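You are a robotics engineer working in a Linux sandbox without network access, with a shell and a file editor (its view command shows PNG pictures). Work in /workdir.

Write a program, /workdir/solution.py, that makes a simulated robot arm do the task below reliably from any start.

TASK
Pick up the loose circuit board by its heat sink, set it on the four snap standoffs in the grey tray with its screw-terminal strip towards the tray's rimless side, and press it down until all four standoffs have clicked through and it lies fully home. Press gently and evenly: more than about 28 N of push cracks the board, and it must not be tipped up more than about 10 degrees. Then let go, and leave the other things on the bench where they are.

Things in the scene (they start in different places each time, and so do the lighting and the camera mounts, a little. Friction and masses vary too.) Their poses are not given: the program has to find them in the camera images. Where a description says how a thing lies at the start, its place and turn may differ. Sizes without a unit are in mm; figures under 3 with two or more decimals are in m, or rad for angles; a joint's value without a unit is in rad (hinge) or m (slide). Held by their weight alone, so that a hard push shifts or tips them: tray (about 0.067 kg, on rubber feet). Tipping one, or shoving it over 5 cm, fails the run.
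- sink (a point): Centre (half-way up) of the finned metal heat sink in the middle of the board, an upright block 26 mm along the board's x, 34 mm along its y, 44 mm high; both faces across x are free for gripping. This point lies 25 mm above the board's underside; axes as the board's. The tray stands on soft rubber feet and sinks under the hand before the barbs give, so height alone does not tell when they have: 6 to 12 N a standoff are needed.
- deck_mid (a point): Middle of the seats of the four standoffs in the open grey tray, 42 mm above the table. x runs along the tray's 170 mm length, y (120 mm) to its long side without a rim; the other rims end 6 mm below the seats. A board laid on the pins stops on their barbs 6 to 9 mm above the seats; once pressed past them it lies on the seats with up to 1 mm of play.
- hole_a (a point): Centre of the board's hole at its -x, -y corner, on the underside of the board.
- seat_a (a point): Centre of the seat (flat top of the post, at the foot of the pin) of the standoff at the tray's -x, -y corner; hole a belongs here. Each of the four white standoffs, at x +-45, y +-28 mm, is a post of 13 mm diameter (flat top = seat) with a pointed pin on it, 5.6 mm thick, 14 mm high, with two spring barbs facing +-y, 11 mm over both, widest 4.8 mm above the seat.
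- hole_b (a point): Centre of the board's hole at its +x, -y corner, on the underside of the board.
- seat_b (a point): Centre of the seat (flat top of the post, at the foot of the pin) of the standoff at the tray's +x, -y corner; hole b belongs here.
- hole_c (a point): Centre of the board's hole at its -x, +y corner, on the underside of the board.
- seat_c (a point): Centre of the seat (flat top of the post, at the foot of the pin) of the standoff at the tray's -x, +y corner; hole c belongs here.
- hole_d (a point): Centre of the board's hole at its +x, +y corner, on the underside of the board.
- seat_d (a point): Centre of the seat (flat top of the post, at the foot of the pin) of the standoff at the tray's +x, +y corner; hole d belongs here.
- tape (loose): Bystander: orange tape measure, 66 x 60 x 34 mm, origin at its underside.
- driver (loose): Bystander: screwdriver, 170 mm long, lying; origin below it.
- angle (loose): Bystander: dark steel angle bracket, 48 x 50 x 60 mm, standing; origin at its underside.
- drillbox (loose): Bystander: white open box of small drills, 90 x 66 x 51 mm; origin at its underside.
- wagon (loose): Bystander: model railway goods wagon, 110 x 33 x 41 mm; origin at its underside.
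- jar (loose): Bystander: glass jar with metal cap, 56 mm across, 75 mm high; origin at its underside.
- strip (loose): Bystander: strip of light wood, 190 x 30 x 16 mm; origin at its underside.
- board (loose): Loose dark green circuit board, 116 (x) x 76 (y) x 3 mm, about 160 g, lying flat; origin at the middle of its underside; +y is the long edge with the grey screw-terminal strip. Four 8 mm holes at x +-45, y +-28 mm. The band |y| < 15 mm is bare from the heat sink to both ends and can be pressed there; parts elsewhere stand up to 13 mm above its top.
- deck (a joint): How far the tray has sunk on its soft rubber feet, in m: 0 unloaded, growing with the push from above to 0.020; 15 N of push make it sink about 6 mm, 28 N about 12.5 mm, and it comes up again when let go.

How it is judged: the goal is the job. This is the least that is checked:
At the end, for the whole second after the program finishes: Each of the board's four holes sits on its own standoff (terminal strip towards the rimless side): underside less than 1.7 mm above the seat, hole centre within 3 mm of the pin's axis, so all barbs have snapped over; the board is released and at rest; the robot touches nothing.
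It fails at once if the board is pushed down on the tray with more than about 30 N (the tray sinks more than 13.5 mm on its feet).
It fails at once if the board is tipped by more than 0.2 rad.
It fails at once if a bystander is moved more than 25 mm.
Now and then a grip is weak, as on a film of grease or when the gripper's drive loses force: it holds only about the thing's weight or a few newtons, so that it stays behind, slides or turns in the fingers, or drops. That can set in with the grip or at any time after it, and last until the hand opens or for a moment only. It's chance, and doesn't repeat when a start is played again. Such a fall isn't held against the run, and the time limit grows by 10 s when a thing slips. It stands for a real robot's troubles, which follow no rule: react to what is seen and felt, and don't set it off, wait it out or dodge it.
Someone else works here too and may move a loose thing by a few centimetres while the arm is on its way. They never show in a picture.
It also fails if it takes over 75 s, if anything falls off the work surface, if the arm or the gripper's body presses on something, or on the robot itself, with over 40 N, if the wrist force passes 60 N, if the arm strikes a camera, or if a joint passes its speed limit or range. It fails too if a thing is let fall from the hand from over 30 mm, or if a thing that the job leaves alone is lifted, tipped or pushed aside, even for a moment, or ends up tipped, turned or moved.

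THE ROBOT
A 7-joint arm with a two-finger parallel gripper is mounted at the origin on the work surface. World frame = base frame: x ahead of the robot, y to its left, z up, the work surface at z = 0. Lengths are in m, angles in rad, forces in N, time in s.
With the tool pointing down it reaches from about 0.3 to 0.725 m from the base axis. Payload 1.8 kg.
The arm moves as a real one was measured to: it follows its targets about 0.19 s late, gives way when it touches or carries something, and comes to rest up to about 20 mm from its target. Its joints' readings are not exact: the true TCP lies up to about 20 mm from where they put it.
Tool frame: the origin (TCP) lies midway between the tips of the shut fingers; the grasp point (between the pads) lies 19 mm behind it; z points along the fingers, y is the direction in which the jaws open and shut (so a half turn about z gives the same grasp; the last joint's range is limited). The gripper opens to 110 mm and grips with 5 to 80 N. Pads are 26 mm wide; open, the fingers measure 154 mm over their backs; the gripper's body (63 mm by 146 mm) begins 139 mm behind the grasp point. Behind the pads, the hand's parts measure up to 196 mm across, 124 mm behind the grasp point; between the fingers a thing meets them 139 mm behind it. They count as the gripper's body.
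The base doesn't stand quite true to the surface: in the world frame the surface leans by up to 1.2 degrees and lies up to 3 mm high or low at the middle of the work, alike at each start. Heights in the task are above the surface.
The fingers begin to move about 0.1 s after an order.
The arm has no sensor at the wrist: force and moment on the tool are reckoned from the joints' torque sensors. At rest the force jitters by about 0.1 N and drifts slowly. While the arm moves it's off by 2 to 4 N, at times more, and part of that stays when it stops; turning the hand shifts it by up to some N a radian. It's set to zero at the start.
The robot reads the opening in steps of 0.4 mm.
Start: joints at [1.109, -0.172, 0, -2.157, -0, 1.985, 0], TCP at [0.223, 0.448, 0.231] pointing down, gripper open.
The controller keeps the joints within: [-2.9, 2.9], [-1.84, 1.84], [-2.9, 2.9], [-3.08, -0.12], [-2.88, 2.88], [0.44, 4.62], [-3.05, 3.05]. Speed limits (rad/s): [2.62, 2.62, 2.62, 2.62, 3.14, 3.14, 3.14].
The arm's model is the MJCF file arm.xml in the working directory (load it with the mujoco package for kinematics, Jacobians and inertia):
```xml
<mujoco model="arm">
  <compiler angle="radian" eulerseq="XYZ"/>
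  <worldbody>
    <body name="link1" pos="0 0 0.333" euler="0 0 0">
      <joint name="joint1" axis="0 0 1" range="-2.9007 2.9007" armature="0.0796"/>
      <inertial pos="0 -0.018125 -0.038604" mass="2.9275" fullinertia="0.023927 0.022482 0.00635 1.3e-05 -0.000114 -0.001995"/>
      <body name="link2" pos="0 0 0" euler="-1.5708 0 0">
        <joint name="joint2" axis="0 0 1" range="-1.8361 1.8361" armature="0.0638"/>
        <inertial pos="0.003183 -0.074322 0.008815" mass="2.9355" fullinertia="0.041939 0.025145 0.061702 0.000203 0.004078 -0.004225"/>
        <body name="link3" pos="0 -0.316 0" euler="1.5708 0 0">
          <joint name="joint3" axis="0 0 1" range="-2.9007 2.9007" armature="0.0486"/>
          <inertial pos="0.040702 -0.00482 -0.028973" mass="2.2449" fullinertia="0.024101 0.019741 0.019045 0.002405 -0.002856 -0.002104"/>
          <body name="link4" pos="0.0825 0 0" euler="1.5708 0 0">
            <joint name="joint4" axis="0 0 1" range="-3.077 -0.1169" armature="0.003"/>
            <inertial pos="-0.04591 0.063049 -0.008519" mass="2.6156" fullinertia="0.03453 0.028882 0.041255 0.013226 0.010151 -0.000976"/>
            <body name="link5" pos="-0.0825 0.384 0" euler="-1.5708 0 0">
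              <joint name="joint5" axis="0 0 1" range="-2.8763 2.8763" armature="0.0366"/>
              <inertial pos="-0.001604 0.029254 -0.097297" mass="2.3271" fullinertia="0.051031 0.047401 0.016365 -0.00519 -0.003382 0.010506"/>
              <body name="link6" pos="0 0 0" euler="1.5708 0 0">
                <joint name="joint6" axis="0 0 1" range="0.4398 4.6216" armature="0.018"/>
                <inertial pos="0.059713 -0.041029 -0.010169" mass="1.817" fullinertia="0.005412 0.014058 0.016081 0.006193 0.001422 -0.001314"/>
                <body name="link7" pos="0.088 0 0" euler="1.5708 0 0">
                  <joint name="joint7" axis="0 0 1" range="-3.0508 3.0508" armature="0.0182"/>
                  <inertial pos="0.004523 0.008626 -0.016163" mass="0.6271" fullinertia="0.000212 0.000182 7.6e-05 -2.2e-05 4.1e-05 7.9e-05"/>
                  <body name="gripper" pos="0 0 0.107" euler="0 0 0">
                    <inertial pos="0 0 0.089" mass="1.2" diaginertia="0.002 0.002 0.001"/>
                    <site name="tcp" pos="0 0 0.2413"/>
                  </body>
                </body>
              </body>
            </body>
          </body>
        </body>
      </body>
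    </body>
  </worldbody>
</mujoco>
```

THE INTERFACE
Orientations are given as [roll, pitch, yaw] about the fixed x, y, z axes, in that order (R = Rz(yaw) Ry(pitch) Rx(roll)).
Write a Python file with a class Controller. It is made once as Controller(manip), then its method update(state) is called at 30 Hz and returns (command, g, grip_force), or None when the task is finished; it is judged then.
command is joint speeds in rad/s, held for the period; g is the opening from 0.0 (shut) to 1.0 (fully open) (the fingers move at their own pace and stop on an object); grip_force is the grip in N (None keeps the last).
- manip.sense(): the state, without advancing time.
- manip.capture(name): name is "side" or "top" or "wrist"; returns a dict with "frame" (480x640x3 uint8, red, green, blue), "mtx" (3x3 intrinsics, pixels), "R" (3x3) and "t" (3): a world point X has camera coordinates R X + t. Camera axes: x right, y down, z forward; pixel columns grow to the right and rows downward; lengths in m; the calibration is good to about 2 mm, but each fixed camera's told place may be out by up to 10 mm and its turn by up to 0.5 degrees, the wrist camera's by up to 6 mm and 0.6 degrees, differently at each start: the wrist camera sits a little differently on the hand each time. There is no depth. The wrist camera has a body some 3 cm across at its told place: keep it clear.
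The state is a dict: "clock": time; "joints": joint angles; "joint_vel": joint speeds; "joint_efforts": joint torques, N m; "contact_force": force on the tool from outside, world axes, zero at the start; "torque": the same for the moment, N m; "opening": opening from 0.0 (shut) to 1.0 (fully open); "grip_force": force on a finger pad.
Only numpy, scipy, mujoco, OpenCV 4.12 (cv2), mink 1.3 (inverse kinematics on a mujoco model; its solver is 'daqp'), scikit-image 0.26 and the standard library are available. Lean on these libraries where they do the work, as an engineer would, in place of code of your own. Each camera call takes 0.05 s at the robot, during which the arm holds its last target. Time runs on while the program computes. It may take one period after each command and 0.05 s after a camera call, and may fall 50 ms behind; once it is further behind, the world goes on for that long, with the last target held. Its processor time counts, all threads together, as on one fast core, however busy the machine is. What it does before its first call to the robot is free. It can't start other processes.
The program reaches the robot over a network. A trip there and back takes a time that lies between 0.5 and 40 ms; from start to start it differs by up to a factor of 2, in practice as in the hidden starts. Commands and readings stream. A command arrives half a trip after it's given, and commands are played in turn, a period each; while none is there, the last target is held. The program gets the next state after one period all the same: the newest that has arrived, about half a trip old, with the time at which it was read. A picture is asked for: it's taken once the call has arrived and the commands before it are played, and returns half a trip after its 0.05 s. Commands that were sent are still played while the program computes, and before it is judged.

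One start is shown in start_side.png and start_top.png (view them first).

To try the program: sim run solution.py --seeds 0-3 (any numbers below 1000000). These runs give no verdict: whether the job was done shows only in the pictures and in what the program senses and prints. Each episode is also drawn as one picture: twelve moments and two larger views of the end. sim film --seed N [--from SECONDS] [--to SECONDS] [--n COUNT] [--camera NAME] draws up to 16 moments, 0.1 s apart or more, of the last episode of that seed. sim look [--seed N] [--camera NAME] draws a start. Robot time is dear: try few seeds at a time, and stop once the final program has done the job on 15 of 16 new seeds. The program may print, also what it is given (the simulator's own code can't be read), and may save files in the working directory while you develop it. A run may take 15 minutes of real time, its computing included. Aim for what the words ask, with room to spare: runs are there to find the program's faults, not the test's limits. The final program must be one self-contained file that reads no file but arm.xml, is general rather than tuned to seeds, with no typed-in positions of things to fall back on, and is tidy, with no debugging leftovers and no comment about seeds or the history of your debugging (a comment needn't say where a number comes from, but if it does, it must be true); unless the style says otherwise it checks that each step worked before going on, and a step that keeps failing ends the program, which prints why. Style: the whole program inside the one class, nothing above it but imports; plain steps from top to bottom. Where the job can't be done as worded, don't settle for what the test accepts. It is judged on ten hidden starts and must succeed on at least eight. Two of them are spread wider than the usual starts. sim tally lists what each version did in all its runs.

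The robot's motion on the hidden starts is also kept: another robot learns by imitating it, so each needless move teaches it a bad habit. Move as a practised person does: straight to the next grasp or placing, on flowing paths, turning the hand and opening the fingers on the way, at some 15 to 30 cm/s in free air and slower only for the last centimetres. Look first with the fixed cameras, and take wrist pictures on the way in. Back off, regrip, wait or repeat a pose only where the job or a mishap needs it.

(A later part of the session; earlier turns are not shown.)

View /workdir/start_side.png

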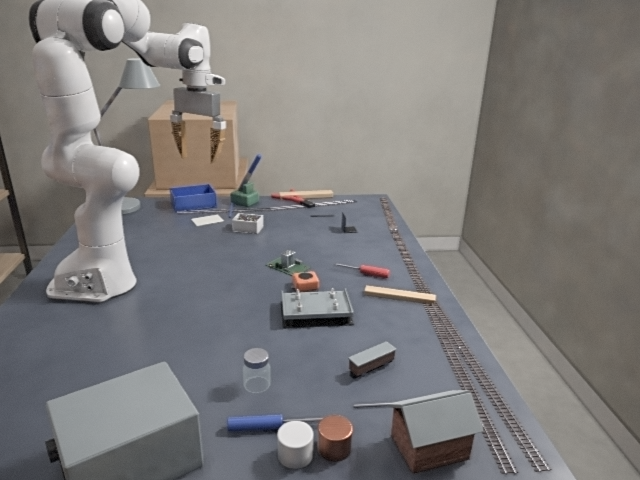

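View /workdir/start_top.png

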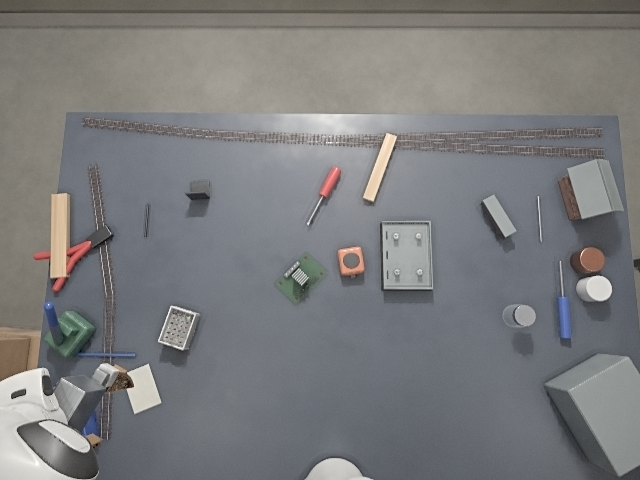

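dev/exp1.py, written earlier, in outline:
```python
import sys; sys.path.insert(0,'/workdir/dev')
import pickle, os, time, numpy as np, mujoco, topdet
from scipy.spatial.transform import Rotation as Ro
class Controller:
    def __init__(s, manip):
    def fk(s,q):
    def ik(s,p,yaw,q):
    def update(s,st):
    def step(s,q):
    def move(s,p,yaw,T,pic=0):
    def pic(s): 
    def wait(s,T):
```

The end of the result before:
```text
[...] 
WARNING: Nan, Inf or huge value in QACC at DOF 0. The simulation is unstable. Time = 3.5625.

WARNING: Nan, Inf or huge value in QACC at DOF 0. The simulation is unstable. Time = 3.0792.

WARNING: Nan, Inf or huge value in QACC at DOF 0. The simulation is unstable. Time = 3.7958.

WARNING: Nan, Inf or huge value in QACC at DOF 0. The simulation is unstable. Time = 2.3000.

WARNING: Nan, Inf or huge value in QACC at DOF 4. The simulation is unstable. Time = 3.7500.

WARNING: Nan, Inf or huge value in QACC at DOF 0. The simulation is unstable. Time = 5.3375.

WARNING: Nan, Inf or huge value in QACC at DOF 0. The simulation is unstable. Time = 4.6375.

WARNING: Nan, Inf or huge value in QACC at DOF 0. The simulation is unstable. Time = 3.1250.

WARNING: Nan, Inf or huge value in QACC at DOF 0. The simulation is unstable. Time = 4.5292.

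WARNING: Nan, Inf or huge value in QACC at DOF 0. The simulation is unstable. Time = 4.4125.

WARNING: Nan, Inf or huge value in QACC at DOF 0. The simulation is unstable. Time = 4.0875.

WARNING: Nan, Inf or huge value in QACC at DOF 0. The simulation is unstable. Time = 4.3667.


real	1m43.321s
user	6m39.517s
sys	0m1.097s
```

```bash
cd /workdir; rm -f MUJOCO_LOG.TXT; cat > dev/vis.py <<'E'
import cv2, numpy as np
from scipy import ndimage
from scipy.spatial.transform import Rotation
class V:
    CORNERS = np.array([[-1, -1], [1, -1], [1, 1], [-1, 1]])
    HOLES = np.c_[CORNERS * [0.045, 0.028], np.zeros(4)]
    FLOOR=-0.014; SLOT=(0.050,0.011,0.047,0.051); RIM=.003; RING=.0058; POST=.0065

    @staticmethod
    def frame(xyz=(0, 0, 0), rpy=(0, 0, 0)):
        T = np.eye(4)
        T[:3, :3] = Rotation.from_euler("xyz", rpy).as_matrix()
        T[:3, 3] = xyz
        return T

    @staticmethod
    def carry(T, points):
        return np.asarray(points) @ T[:3, :3].T + T[:3, 3]

    def project(self, K, T, points):
        p = self.carry(T, points) @ K.T
        return p[..., :2] / np.maximum(p[..., 2:], 0.01)

    @staticmethod
    def line(a, b, step=0.003):
        a, b = np.array(a, float), np.array(b, float)
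        length = np.linalg.norm(b - a)
        n = max(1, round(length / step))
        s = (np.arange(n)[:, None] + 0.5) / n
        return np.c_[a + s * (b - a), np.tile((b - a) / length, (n, 1))]

    @staticmethod
    def circle(centre, radius, turn, n=20):
        a = np.linspace(0, 2 * np.pi, n, endpoint=False)
        c, s, o = np.cos(a), np.sin(a), np.zeros(n)
        return np.c_[centre + radius * np.c_[c, s, o], turn * np.c_[-s, c, o]]

    def board_edges(self, eye):
        rows = [self.circle(h + [0, 0, 0.003], self.RING, -1, 28) for h in self.HOLES]
        for s in (1, -1):
            z = 0.0 if s * eye[0] > 0.058 else 0.003
            rows.append(self.line((s * 0.058, -s * 0.036, z), (s * 0.058, s * 0.036, z)))
            z = 0.0 if s * eye[1] > 0.038 else 0.003
            for x0, x1 in ((0.056, 0.032), (-0.032, -0.056)):
                rows.append(self.line((s * x0, s * 0.038, z), (s * x1, s * 0.038, z)))
        return np.vstack(rows)

    def tray_edges(self, eye):
        top, floor, w = -0.006, self.FLOOR, self.RIM
        rows = [self.circle(h, self.POST, 1, 12) for h in self.HOLES]
        outer = [(-0.085, 0.058, top), (-0.085, -0.06, top), (0.085, -0.06, top), (0.085, 0.058, top)]
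        inner = [(0.085-w, 0.058, top), (0.085-w, -0.06+w, top), (-0.085+w, -0.06+w, top), (-0.085+w, 0.058, top)]
        for path in (outer, inner):
            rows += [self.line(a, b, 0.004) for a, b in zip(path, path[1:])]
        rows.append(self.line((0.075, 0.06, floor), (-0.075, 0.06, floor), 0.004))
        d,h,y0,y1=self.SLOT
        for x in (-d, 0, d):
            path = [(x - h, y0, floor), (x - h, y1, floor), (x + h, y1, floor), (x + h, y0, floor)]
            rows += [self.line(path[i - 1], path[i]) for i in range(4)]
        return np.vstack(rows)

    def finger_edges(self, gap):
        rows = []
        y=gap/2
        for s in (1,-1):
            path=[(0.013,s*(y+self.TIP[0]+self.TIP[1]*.03),-.03),(0.013,s*(y+self.TIP[0]),0)],[(0.013,s*y,0),(-0.013,s*y,0)],[(-0.013,s*y,0),(-0.013,s*y,-.04)]
            for a,b in path:
                rows.append(self.line(*((a,b) if s>0 else (b,a)),.0015))
        return np.vstack(rows)
    TIP=(.001,.25)

    def finger_mask(self,K,T,gap):
        mask=np.zeros((480,640),np.uint8)
        for s in (1,-1):
            pts=[(x,s*(gap/2+y),z) for x in(-.015,.015) for y,z in((-.002,.002),(.004,.002),(.02,-.045),(.034,-.09),(.034,-.13),(-.002,-.13))]
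            self.hide(mask,K,T,pts)
        return mask
    def hide(self,mask,K,T,pts):
        cv2.fillConvexPoly(mask,cv2.convexHull(self.project(K,T,pts).astype(np.int32)),1)

    @staticmethod
    def greenness(frame):
        r, g, b = cv2.split(frame.astype(np.float32))
        return (g - np.maximum(r, b)) / (g + 20)

    def fit(self, image, hidden, K, T, edges, reach, contrast, reverse=0.0, tilt=0.02):
        """T: object in camera."""
        self.dbg=None
        T0 = T
        for span in (reach, 0.0015, 0):
            P = self.carry(T, edges[:, :3])
            uv = self.project(K, T, edges[:, :3])
            along = self.project(K, T, edges[:, :3] + 1e-4 * edges[:, 3:]) - uv
            normal = along[:, ::-1] * [1, -1] / np.linalg.norm(along, axis=1, keepdims=True)
            # pixels across each edge per unit of the object's own shift and turn
            g = np.c_[normal * K[0, 0], -np.sum(normal * P[:, :2], 1) * K[0, 0] / P[:, 2]] / P[:, 2:] @ T[:3, :3]
            J = np.c_[g, np.cross(edges[:, :3], g)]
            r = int(1.6 * span * K[0, 0] / T[2, 3]) + 5
            at = (uv[:, None] + np.arange(-r, r + 1)[:, None] * normal[:, None]).astype(np.float32)
            slope = np.gradient(cv2.remap(image, at, None, cv2.INTER_LINEAR), axis=1) / contrast
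            free = cv2.remap(hidden, at, None, cv2.INTER_NEAREST, borderValue=1) == 0
            free = ndimage.minimum_filter1d(free, 5, axis=1)
            slope = np.maximum(slope, -reverse * slope) * free
            score = slope / (1 + slope)
            rows = np.arange(len(edges))
            move = np.zeros(6)
            if span > .002:
                grid = np.stack(np.meshgrid(*[np.arange(-n, n + 1) for n in (5, 5, 2, 0, 0, 2)]), -1).reshape(-1, 6)
                small = np.stack(np.meshgrid(*[np.arange(-n, n + 1) for n in (2, 2, 2, 0, 0, 2)]), -1).reshape(-1, 6)
                step = span / 5
                while step > 0.0003:
                    wide = ndimage.maximum_filter1d(score, int(step * K[0, 0] / T[2, 3]) // 2 * 2 + 1, axis=1)
                    tries = move + grid * step * [1, 1, 2, 0, 0, 12]
                    where = np.clip((tries @ J.T + r + 0.5).astype(np.int32), 0, 2 * r)
                    move = tries[wide[rows, where].sum(1).argmax()]
                    grid, step = small, step / 2
            offsets = np.arange(-r, r + 1)
            near = score * np.exp(-0.5 * ((offsets - (J @ move)[:, None]) / 2.5) ** 2)
            peak = (slope >= np.roll(slope, 1, 1)) & (slope > np.roll(slope, -1, 1))
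            k = np.clip((near * peak).argmax(1), 1, 2 * r - 1)
            a, b, c = slope[rows, k - 1], slope[rows, k], slope[rows, k + 1]
            found = k - r + np.clip(0.5 * (c - a) / np.maximum(2 * b - a - c, 1e-6), -1, 1)
            prior = 1 / np.array([0.02, 0.02, 0.02, tilt, tilt, 0.2])
            gone = np.r_[0, 0, 0, Rotation.from_matrix(T0[:3, :3].T @ T[:3, :3]).as_rotvec()]
            for width in (2.0, 1.2, 0.7, 0.7):
                w = score[rows, k] / (1 + ((found - J @ move) / width) ** 2) ** 2 / 2
                move = np.linalg.solve(J.T * w @ J + np.diag(prior ** 2), J.T * w @ found - prior ** 2 * gone)
            T = T @ self.frame(move[:3], move[3:])
        good = (abs(found - J @ move) < 1.0) & (b > 0.5)
        seen = free[:, r]
        self.dbg=(uv+found[:,None]*normal,good,seen,found-J@move,w)
        return T, good.sum(), seen.sum()
E
cat > dev/t1.py <<'E'
import pickle,glob,sys,time; sys.path.insert(0,'dev')
from vis import *; import exp1
np.set_printoptions(precision=1,suppress=True,linewidth=200)
v=V(); C=exp1.Controller(None); inv=np.linalg.inv
def ext(c): T=np.eye(4);T[:3,:3]=c['R'];T[:3,3]=c['t'];return T
def draw(fr,K,T,E,mask=None):
    im=cv2.resize(fr[...,::-1],None,fx=2,fy=2,interpolation=cv2.INTER_CUBIC)
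    if mask is not None: cv2.drawContours(im,cv2.findContours(cv2.resize(mask,None,fx=2,fy=2),0,1)[0],-1,(255,0,0))
    for p,g,s in zip(v.project(K,T,E[:,:3]),v.dbg[1],v.dbg[2]):
        if s: cv2.circle(im,tuple(np.rint(p*2+.5).astype(int)),1,(0,255,0) if g else (0,0,255),-1)
    return im
def warm(fr): r,g,b=cv2.split(fr.astype(np.float32)); return cv2.GaussianBlur((r-b)/(r+b+30),(0,0),.8)
def p6(T): return np.r_[T[:3,3]*1e3,np.degrees(Rotation.from_matrix(T[:3,:3]).as_euler('xyz'))]
if __name__=='__main__':
  out=[];R=[]
  for f in sorted(glob.glob('data/start/*')):
    d=pickle.load(open(f,'rb')); c=d['wrist']; p,Rm,_=C.fk(d['st']['joints']); H=np.eye(4);H[:3,:3]=Rm;H[:3,3]=p; T0=ext(c)@H
    E=v.finger_edges(.11); t=time.time(); T,g,s=v.fit(warm(c['frame']),np.zeros((480,640),np.uint8),c['mtx'],T0,E,.008,.015,tilt=.004); R.append(p6(inv(T0)@T)); print(R[-1],g,s,'%.3f'%(time.time()-t))
    out.append(draw(c['frame'],c['mtx'],T,E,v.finger_mask(c['mtx'],T,.11))[520:960,:])
  print(np.mean(R,0),np.std(R,0))
  cv2.imwrite('/tmp/a.png',np.vstack(out[:4]))
E
python dev/t1.py
```

View /tmp/a.png

```text
[ 6.2  1.3  1.  -0.  -0.   0.4] 106 130 0.018
[ 2.1  1.3 -6.1  0.  -0.  -0.7] 99 130 0.010
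[ 3.1 -0.2  2.9  0.  -0.  -0.6] 96 130 0.011
[ 1.1 -1.1 -2.3  0.  -0.   0. ] 104 130 0.010
[ 0.7 -1.6 -3.4 -0.  -0.   0.3] 97 130 0.009
[ 2.4  2.6 -2.6 -0.  -0.   0.3] 103 130 0.009
[-0.8 -4.2  0.6  0.  -0.  -0.4] 97 130 0.010
[-2.6  2.4  0.1 -0.  -0.   0.3] 98 130 0.009
[ 4.  -0.6 -5.4  0.  -0.   0.2] 98 130 0.008
[ 2.2  3.6 -4.7 -0.   0.   0.4] 101 130 0.008
[-0.3  1.3 -2.2  0.   0.   0.1] 97 130 0.008
[ 2.2 -5.6 -5.3  0.  -0.   0. ] 93 130 0.008
[ 5.4 -0.7 -5.3 -0.  -0.   0.7] 100 130 0.007
[-1.2 -0.4 -5.  -0.  -0.   0.5] 96 130 0.010
[-0.8  0.5 -5.8  0.  -0.  -0.2] 101 130 0.008
[ 1.2 -2.9 -1.2  0.   0.   0.9] 100 130 0.009
[-2.1  1.5 -1.2 -0.  -0.   0.6] 103 130 0.009
[ 1.7  0.  -4.   0.  -0.  -0.1] 103 130 0.010
[-0.2 -4.2 -3.2  0.  -0.  -0.2] 95 130 0.008
[-1.6  1.  -2.6  0.  -0.  -0.2] 99 130 0.009
[ 1.1 -0.3 -2.8  0.  -0.   0.1] [2.3 2.4 2.5 0.  0.  0.4]
```

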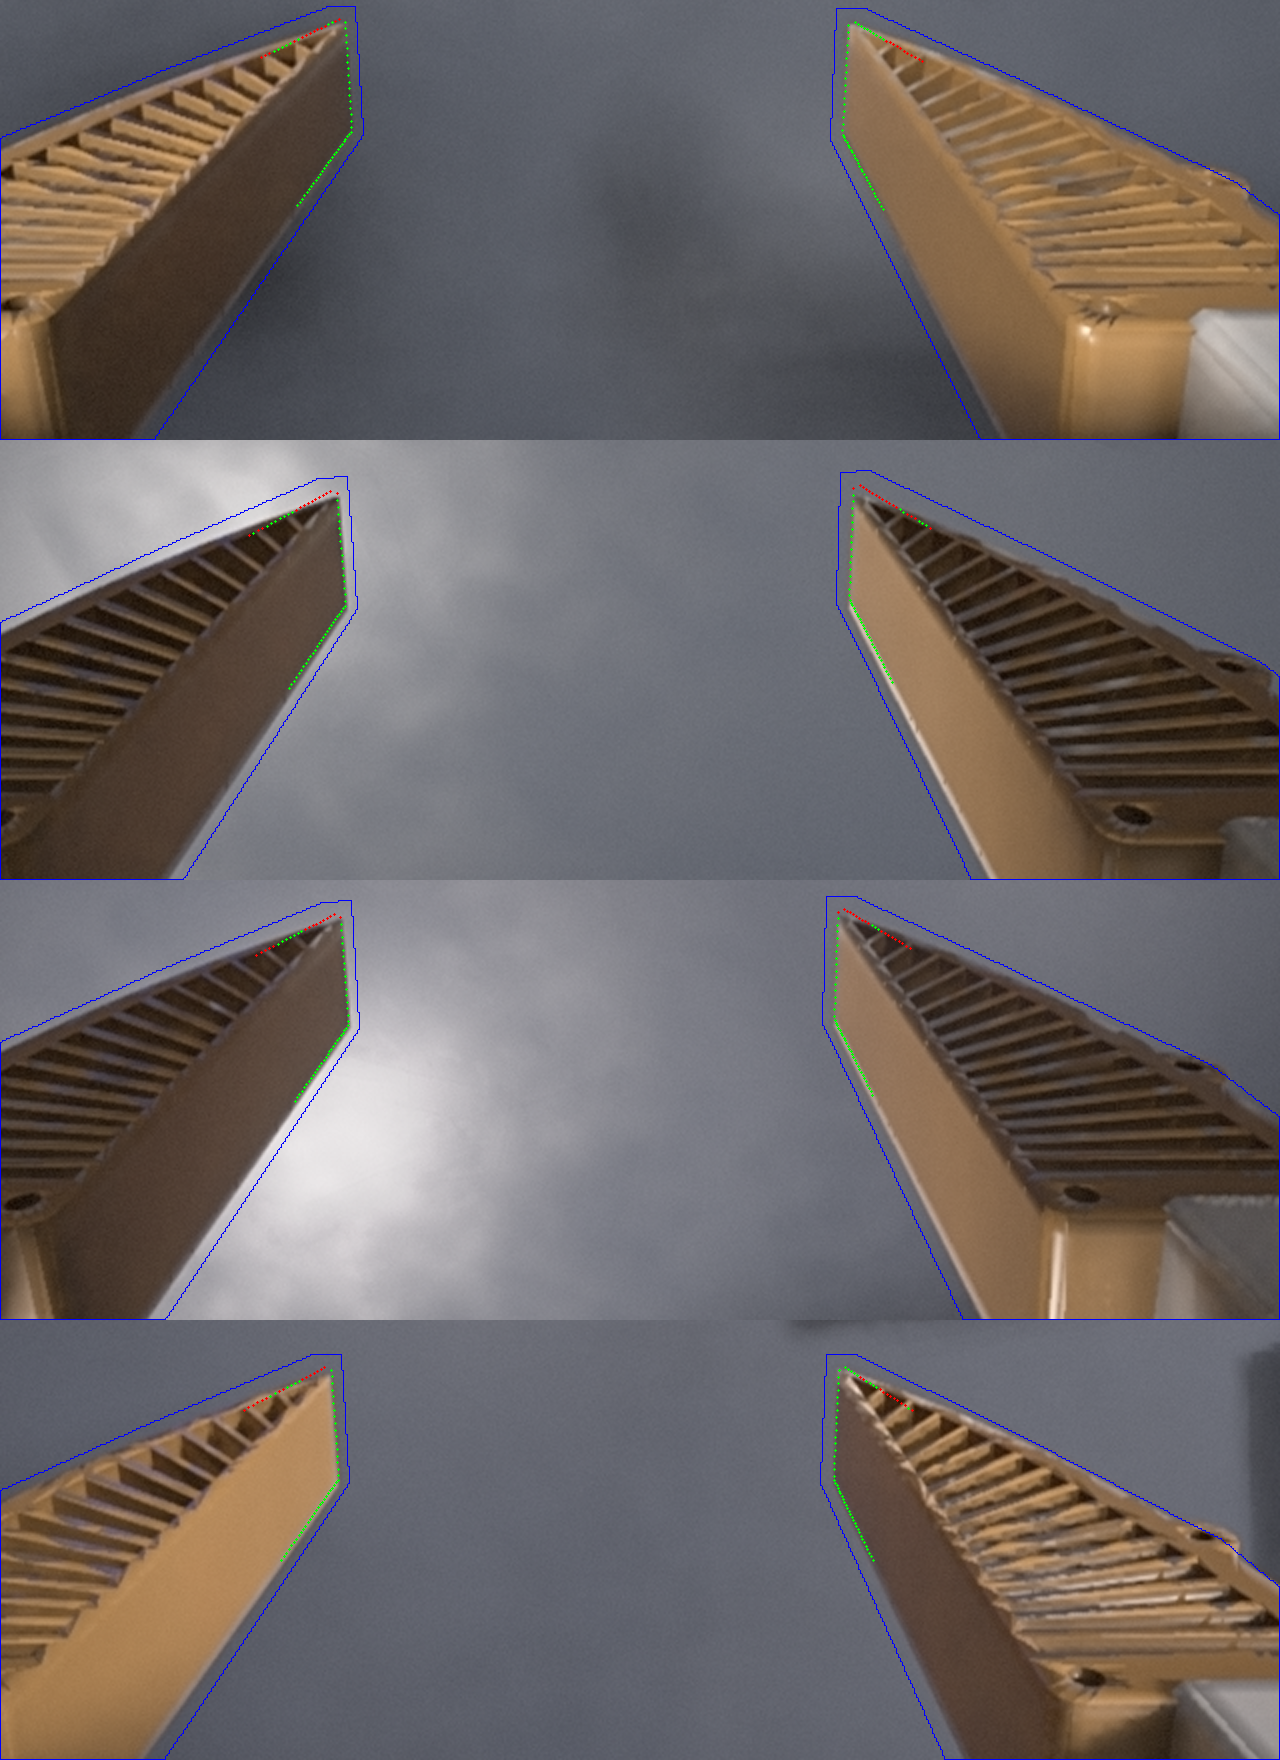

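```bash
cd /workdir; sed -i 's/TIP=(.001,.25)/TIP=(0,.42)/; s/(.02,-.045),(.034,-.09),(.034,-.13)/(.026,-.045),(.042,-.09),(.042,-.13)/' dev/vis.py; python dev/t1.py | tail -1; cat > dev/t2.py <<'E'
from t1 import *
G={'-63':([.464,-.063],.083,[.506,.254],.3665),'161':([.596,.161],5.7976,[.45,-.288],-.3665),'187':([.5207,.187],1.471,[.504,-.12],.1047)}
out=[];TR=[];BR=[]
def lum(fr): return cv2.GaussianBlur(np.log(fr[...,1].astype(np.float32)+15),(0,0),.7)
for k,(b,ba,t,ta) in G.items():
    log,pics=pickle.load(open(f'data/exp1_{k}.pkl','rb')); c=pics[0];K=c['mtx']
    p,Rm,_=C.fk(c['st']['joints']); H=np.eye(4);H[:3,:3]=Rm;H[:3,3]=p; M0=ext(c)@H
    M,_,_=v.fit(warm(c['frame']),np.zeros((480,640),np.uint8),K,M0,v.finger_edges(.11),.008,.015,tilt=.004); print('mount',p6(inv(M0)@M))
    B=v.frame((*b,0),(0,0,ba)); Tr=v.frame((*t,.042),(0,0,ta))
    for i,c in enumerate(pics):
        if i<4: continue
        W=M@inv(M0)@ext(c); gap=c['st']['opening']*.11; mask=v.finger_mask(K,M,gap); t0=time.time()
        if i<10:
            E=v.board_edges(inv(W@B)[:3,3]); im=cv2.GaussianBlur(v.greenness(c['frame']),(0,0),.8); T,g,s=v.fit(im,mask,K,W@B,E,.035,.015); X=inv(W)@T
            if g>80: BR.append((im,mask,K,T))
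            if g>80: B=v.frame(X[:3,3],(0,0,np.radians(p6(X)[5])))
        else:
            E=v.tray_edges(None); im=lum(c['frame']); T,g,s=v.fit(im,mask,K,W@Tr,E,.035,.025,.5); X=inv(W)@T
            if g>100: TR.append((im,mask,K,T))
            if g>100: Tr=v.frame(X[:3,3],(0,0,np.radians(p6(X)[5])))
        print(k,i,p6(X),g,s,'%.3f'%(time.time()-t0),'v',np.linalg.norm(c['st']['joint_vel']).round(2))
        if i in(7,14): out.append(draw(c['frame'],K,T,E,mask)[200:860,220:1020])
cv2.imwrite('/tmp/a.png',np.vstack([np.hstack(out[i:i+2]) for i in (0,2,4)]))
pickle.dump((TR,BR),open('/tmp/tr.pkl','wb'))
E
python dev/t2.py
```

View /tmp/a.png

```text
[ 0.8 -0.3 -2.9  0.  -0.   0.1] [2.4 2.3 2.4 0.  0.  0.4]
mount [-0.3 -4.3 -3.2  0.  -0.  -0.2]
-63 4 [484.8 -90.9   8.9   0.1  -0.    4.6] 79 96 0.016 v 1.09
-63 5 [482.5 -94.6   4.4  -0.2  -0.    4.3] 102 159 0.014 v 0.15
-63 6 [482.4 -94.8   4.2  -0.1  -0.2   4.3] 109 164 0.013 v 0.0
-63 7 [482.3 -91.1   3.1  -0.    0.1   4.7] 101 141 0.013 v 0.0
-63 8 [482.3 -91.1   3.    0.    0.1   4.7] 92 140 0.016 v 0.05
-63 9 [483.9 -90.3   4.5   0.1   0.1   4.1] 63 90 0.013 v 0.42
-63 10 [521.  230.   24.4  -0.    0.1  23.5] 87 152 0.021 v 0.7
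-63 11 [528.3 227.9  48.6  -0.9  -1.4  23.3] 284 329 0.020 v 0.66
-63 12 [530.7 228.7  50.5  -0.9  -0.9  23.2] 236 245 0.020 v 0.31
-63 13 [531.1 228.8  50.9  -1.2  -0.9  23.1] 223 233 0.026 v 0.0
-63 14 [528.6 231.5  49.9  -0.6  -1.3  23.4] 183 198 0.023 v 0.0
mount [-2.1  1.5 -1.3 -0.  -0.   0.6]
161 4 [620.7 137.   12.9  -0.1  -0.4 -27.2] 135 192 0.013 v 0.73
161 5 [618.9 134.7   9.5   0.2  -0.  -27.1] 116 153 0.014 v 0.12
161 6 [618.6 134.5   9.3  -0.   -0.2 -27.4] 121 165 0.014 v 0.0
161 7 [616.7 137.2   8.1   0.3  -0.1 -27. ] 107 150 0.014 v 0.0
161 8 [616.7 137.1   8.2   0.2  -0.1 -26.9] 109 150 0.015 v 0.11
161 9 [614.9 135.3   7.2  -0.1  -0.3 -26.8] 137 192 0.013 v 0.83
161 10 [ 450. -288.   42.    0.    0.  -21.] 0 0 0.018 v 1.21
161 11 [ 473.3 -318.5   22.3   -0.    -0.1  -20.8] 52 104 0.019 v 0.98
161 12 [ 444.5 -313.7   41.6   -1.3    0.   -20.7] 182 208 0.020 v 0.37
161 13 [ 443.4 -313.9   40.7   -1.2   -0.3  -20.6] 224 238 0.020 v 0.0
161 14 [ 443.8 -310.4   39.7   -0.5   -0.7  -20.3] 193 200 0.021 v 0.0
mount [-1.6  1.  -2.9  0.  -0.  -0.4]
187 4 [529.6 175.3  11.1   0.1  -0.4  84.7] 128 192 0.014 v 0.53
187 5 [528.8 173.5  10.    0.1  -0.1  84.9] 135 192 0.013 v 0.08
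187 6 [528.9 173.3   9.9  -0.   -0.2  84.8] 134 192 0.013 v 0.0
187 7 [526.8 175.7   9.2  -0.2  -0.1  84.8] 92 138 0.013 v 0.0
187 8 [526.7 175.7   8.9  -0.1  -0.2  84.9] 88 137 0.017 v 0.13
187 9 [526.5 174.6   9.6  -0.2  -0.3  84.8] 86 135 0.013 v 0.59
187 10 [ 508.6 -135.5   47.4   -0.2   -0.7    4.5] 91 110 0.022 v 0.84
187 11 [ 506.9 -139.    45.6   -0.4   -1.2    4.9] 267 294 0.020 v 0.68
187 12 [ 505.2 -141.    44.6   -0.5   -1.1    4.8] 272 310 0.022 v 0.28
187 13 [ 504.9 -141.7   44.2   -0.4   -1.     4.8] 244 290 0.019 v 0.0
187 14 [ 504.1 -138.2   43.8   -0.6   -1.2    5.1] 235 260 0.022 v 0.0
```

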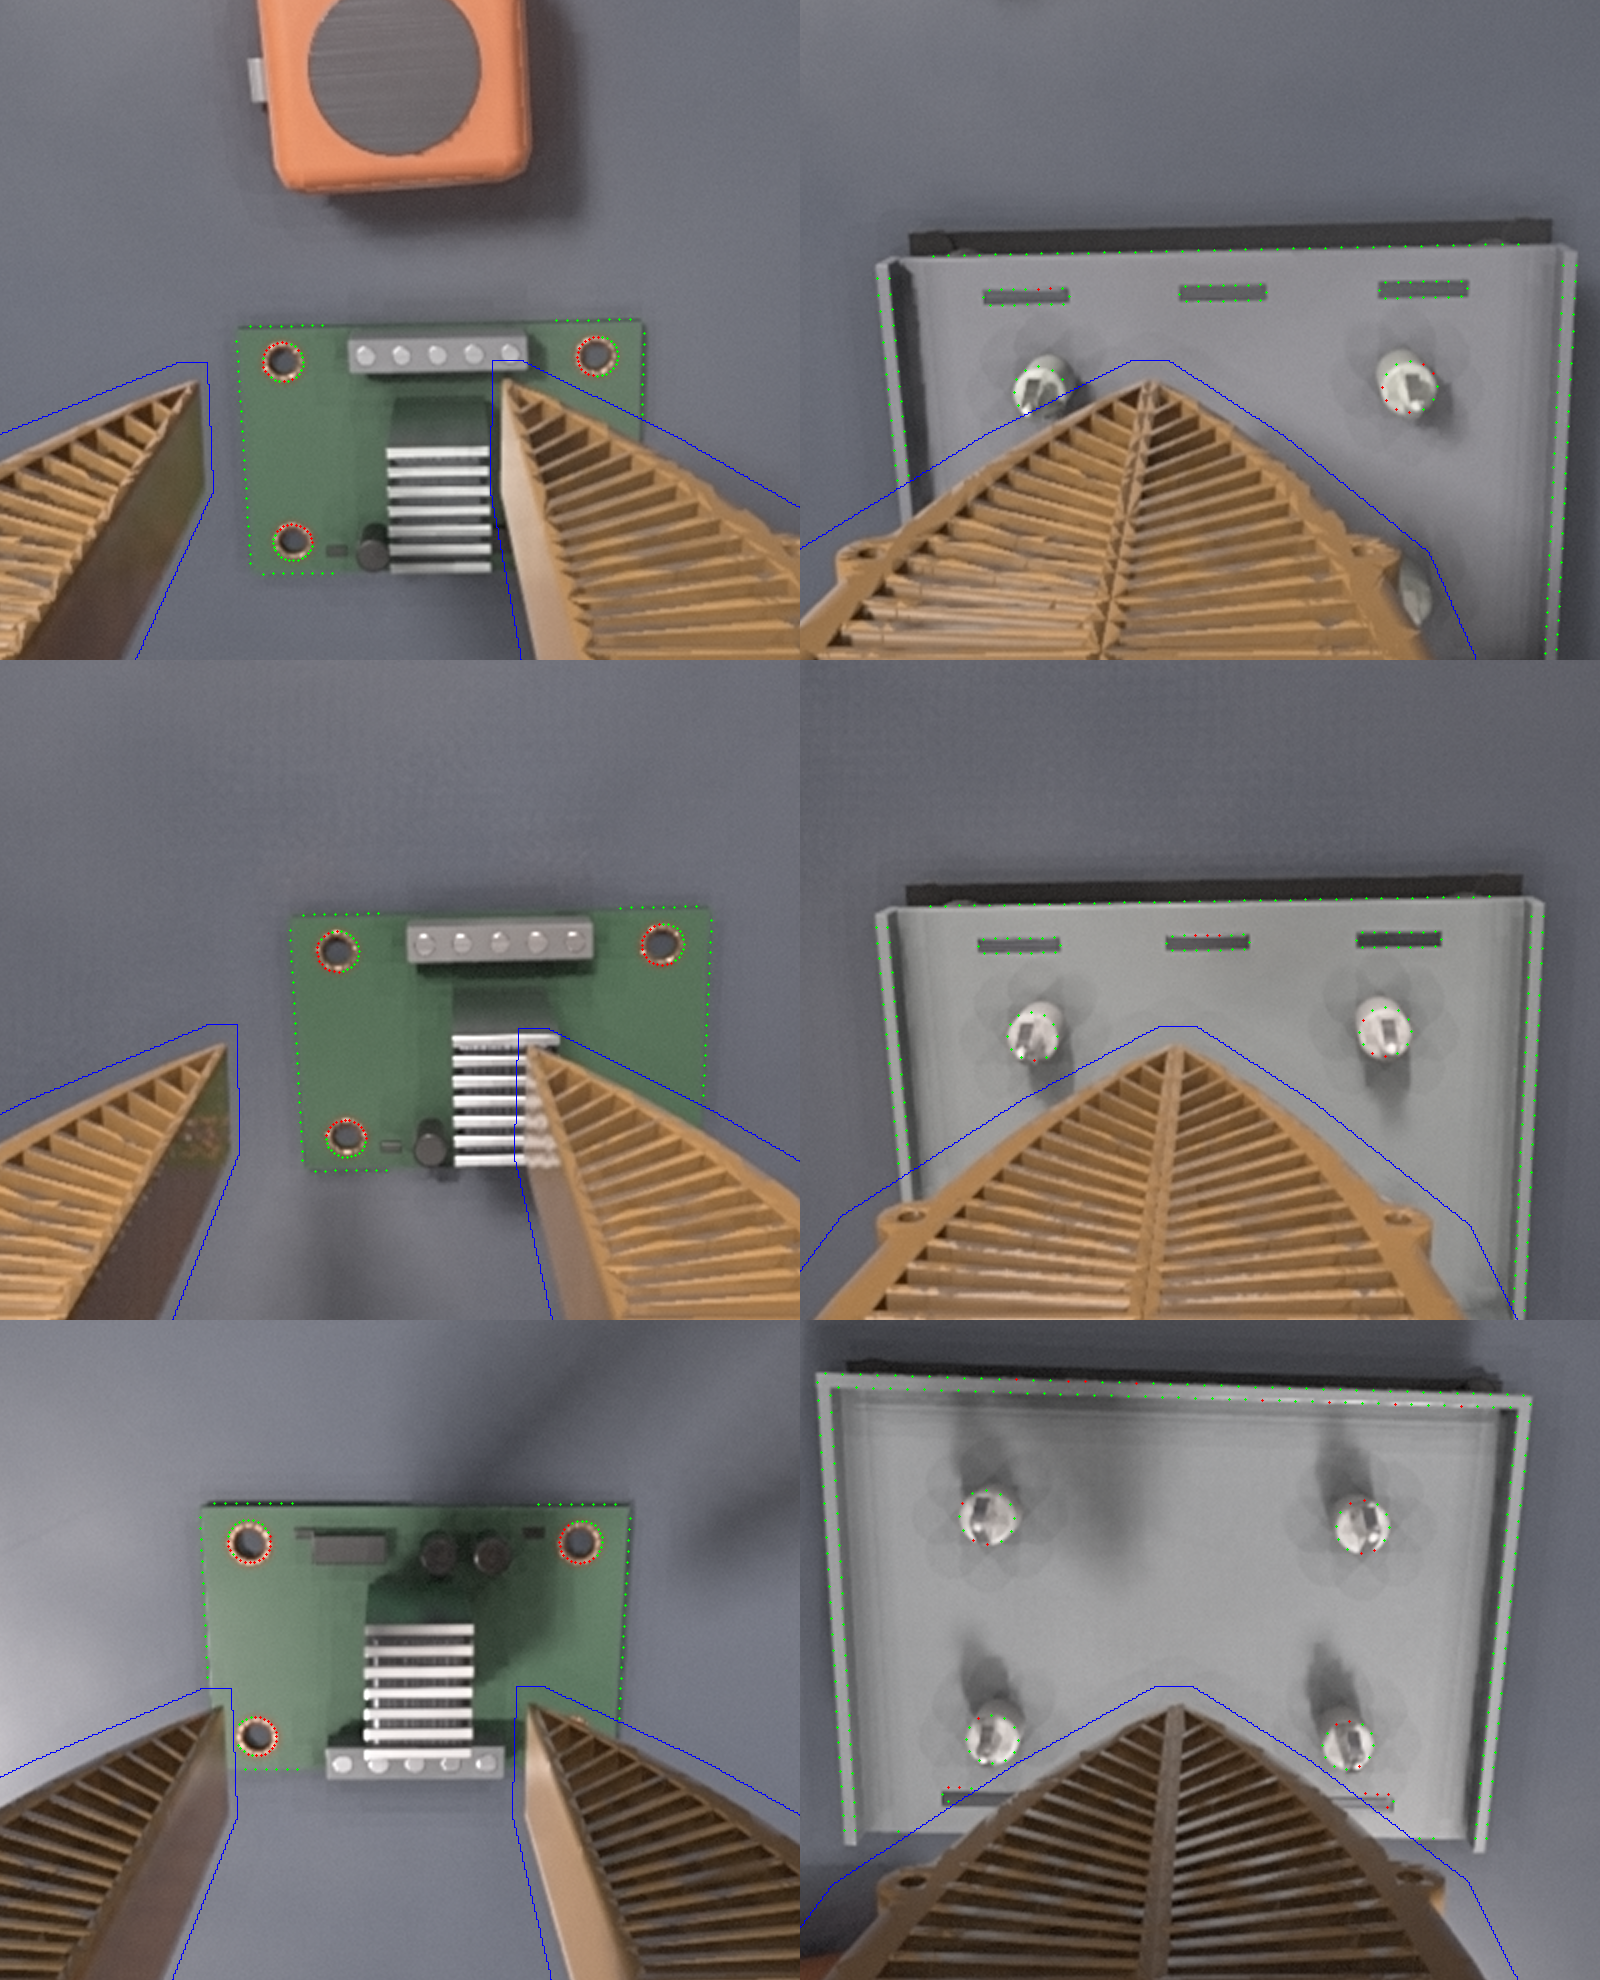

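```bash
cd /workdir; cat > dev/t3.py <<'E'
from t1 import *
TR,BR=pickle.load(open('/tmp/tr.pkl','rb'))
def ev(tray):
    tot=0;n=0
    for im,mask,K,T in (TR if tray else BR):
        E=v.tray_edges(None) if tray else v.board_edges(inv(T)[:3,3])
        T,g,s=v.fit(im,mask,K,T,E,.0015,.025 if tray else .015,.5*tray,tilt=.1); r=v.dbg[3][v.dbg[2]]; tot+=np.minimum(r**2,1).sum(); n+=len(r)
    return round(tot/n,4)
for r in (.006,.0062,.0064,.0066,.0068,.007): v.RING=r; print('ring',r,ev(0))
for it in range(2):
  for name,i,vals in (('FLOOR',None,np.arange(-.02,-.0109,.001)),('SLOT',0,np.arange(.049,.0511,.0005)),('SLOT',1,np.arange(.01,.0121,.0005)),('SLOT',2,np.arange(.046,.0481,.00025)),('SLOT',3,np.arange(.05,.0521,.00025)),('RIM',None,np.arange(.0025,.0036,.00025)),('POST',None,np.arange(.006,.0071,.00025))):
    def st(x):
        if i is None: setattr(v,name,x)
        else: s=list(v.SLOT); s[i]=x; v.SLOT=s
    e=[(st(x),ev(1))[1] for x in vals]; st(vals[np.argmin(e)]); print(name,i,vals[np.argmin(e)],[float(x) for x in e])
v.RING=.0066
for im,mask,K,T in BR:
    E=v.board_edges(inv(T)[:3,3]); T2,g,s=v.fit(im,mask,K,T,E,.0015,.015,tilt=.1); T3,_,_=v.fit(im,mask,K,T,E[:112],.0015,.015,tilt=.1); print(p6(inv(T)@T2),p6(inv(T2)@T3),g,s)
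E
python dev/t3.py
```

```text
ring 0.006 0.3367
ring 0.0062 0.2115
ring 0.0064 0.1028
ring 0.0066 0.1001
ring 0.0068 0.2033
ring 0.007 0.3473
FLOOR None -0.013999999999999995 [0.2414, 0.2361, 0.2274, 0.2125, 0.2023, 0.196, 0.1933, 0.1994, 0.2091, 0.2244]
SLOT 0 0.05 [0.2053, 0.2033, 0.1933, 0.1988, 0.2063]
SLOT 1 0.011000000000000001 [0.2122, 0.2059, 0.1933, 0.2075, 0.2162]
SLOT 2 0.0475 [0.2324, 0.2312, 0.2286, 0.2139, 0.1933, 0.1842, 0.1786, 0.1876, 0.2015]
SLOT 3 0.051250000000000004 [0.2086, 0.2041, 0.1964, 0.1863, 0.1786, 0.1753, 0.179, 0.1848, 0.1947]
RIM None 0.0032499999999999994 [0.351, 0.2488, 0.1753, 0.1428, 0.1649]
POST None 0.006500000000000001 [0.1916, 0.1599, 0.1428, 0.1592, 0.1906]
FLOOR None -0.013999999999999995 [0.2392, 0.2273, 0.2051, 0.1838, 0.1654, 0.1511, 0.1428, 0.1441, 0.1538, 0.17]
SLOT 0 0.05 [0.1545, 0.1516, 0.1428, 0.149, 0.1553]
SLOT 1 0.011000000000000001 [0.1614, 0.1545, 0.1428, 0.1551, 0.1623]
SLOT 2 0.0475 [0.199, 0.1979, 0.1942, 0.1833, 0.1639, 0.1521, 0.1428, 0.1491, 0.1661]
SLOT 3 0.051250000000000004 [0.1763, 0.1726, 0.1647, 0.1539, 0.1462, 0.1428, 0.1465, 0.1534, 0.1648]
RIM None 0.0032499999999999994 [0.351, 0.2488, 0.1753, 0.1428, 0.1649]
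POST None 0.006500000000000001 [0.1916, 0.1599, 0.1428, 0.1592, 0.1906]
[-0.1 -0.4 -1.9 -0.3 -0.8  0.3] [ 0.  -0.2 -0.7  0.1 -0.1  0. ] 160 160
[-0.1 -0.3 -1.7 -0.4 -0.8  0.4] [ 0.  -0.2 -0.9 -0.   0.1 -0. ] 166 166
[-0.3 -0.2 -0.9 -0.4 -1.1  0.3] [-0.  -0.3 -0.9  0.   0.   0. ] 141 141
[-0.3 -0.2 -0.8 -0.4 -1.3  0.3] [-0.  -0.3 -0.8 -0.1  0.1  0. ] 140 140
[ 0.4 -0.4 -2.3  0.6 -1.3  0.3] [ 0.2 -0.2 -1.1  0.2 -0.2  0.1] 191 192
[-0.1 -0.3 -1.2  0.  -1.9  0.3] [ 0.  -0.1 -1.1  0.7  0.7 -0.1] 153 153
[-0.1 -0.2 -1.3  0.4 -2.1  0.5] [ 0.1 -0.2 -0.9  0.2  0.3 -0. ] 165 165
[-0.3 -0.1 -0.6  0.1 -2.   0.4] [ 0.  -0.4 -1.5  0.2  1.1 -0.2] 150 150
[-0.3 -0.1 -0.6  0.4 -1.8  0.3] [ 0.  -0.5 -1.6  0.1  1.3 -0.3] 150 150
[-0.2  0.1 -0.5  0.7 -1.4  0.2] [-0.1 -0.3 -1.7 -0.4 -0.1 -0. ] 187 192
[-0.1  0.3 -1.6 -1.5 -0.   0.1] [-0.1  0.1 -0.9 -0.1  0.  -0. ] 187 192
[ 0.1  0.4 -1.4 -1.8 -0.1 -0.1] [ 0.   0.3 -1.2  0.1 -0.1 -0. ] 192 192
[ 0.1  0.4 -1.2 -1.8 -0.3 -0. ] [ 0.   0.3 -1.2 -0.   0.1  0. ] 192 192
[-0.   0.4 -1.  -1.4  0.1  0.3] [ 0.1  0.4 -1.3  0.2 -0.4 -0.1] 133 138
[ 0.   0.3 -0.7 -1.2  0.4  0.2] [ 0.1  0.3 -1.1 -0.2 -0.7 -0.1] 136 136
[ 0.4  0.7 -2.4 -1.1 -0.9  0.1] [ 0.1  0.2 -0.6 -0.2  0.5  0.1] 130 135
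```

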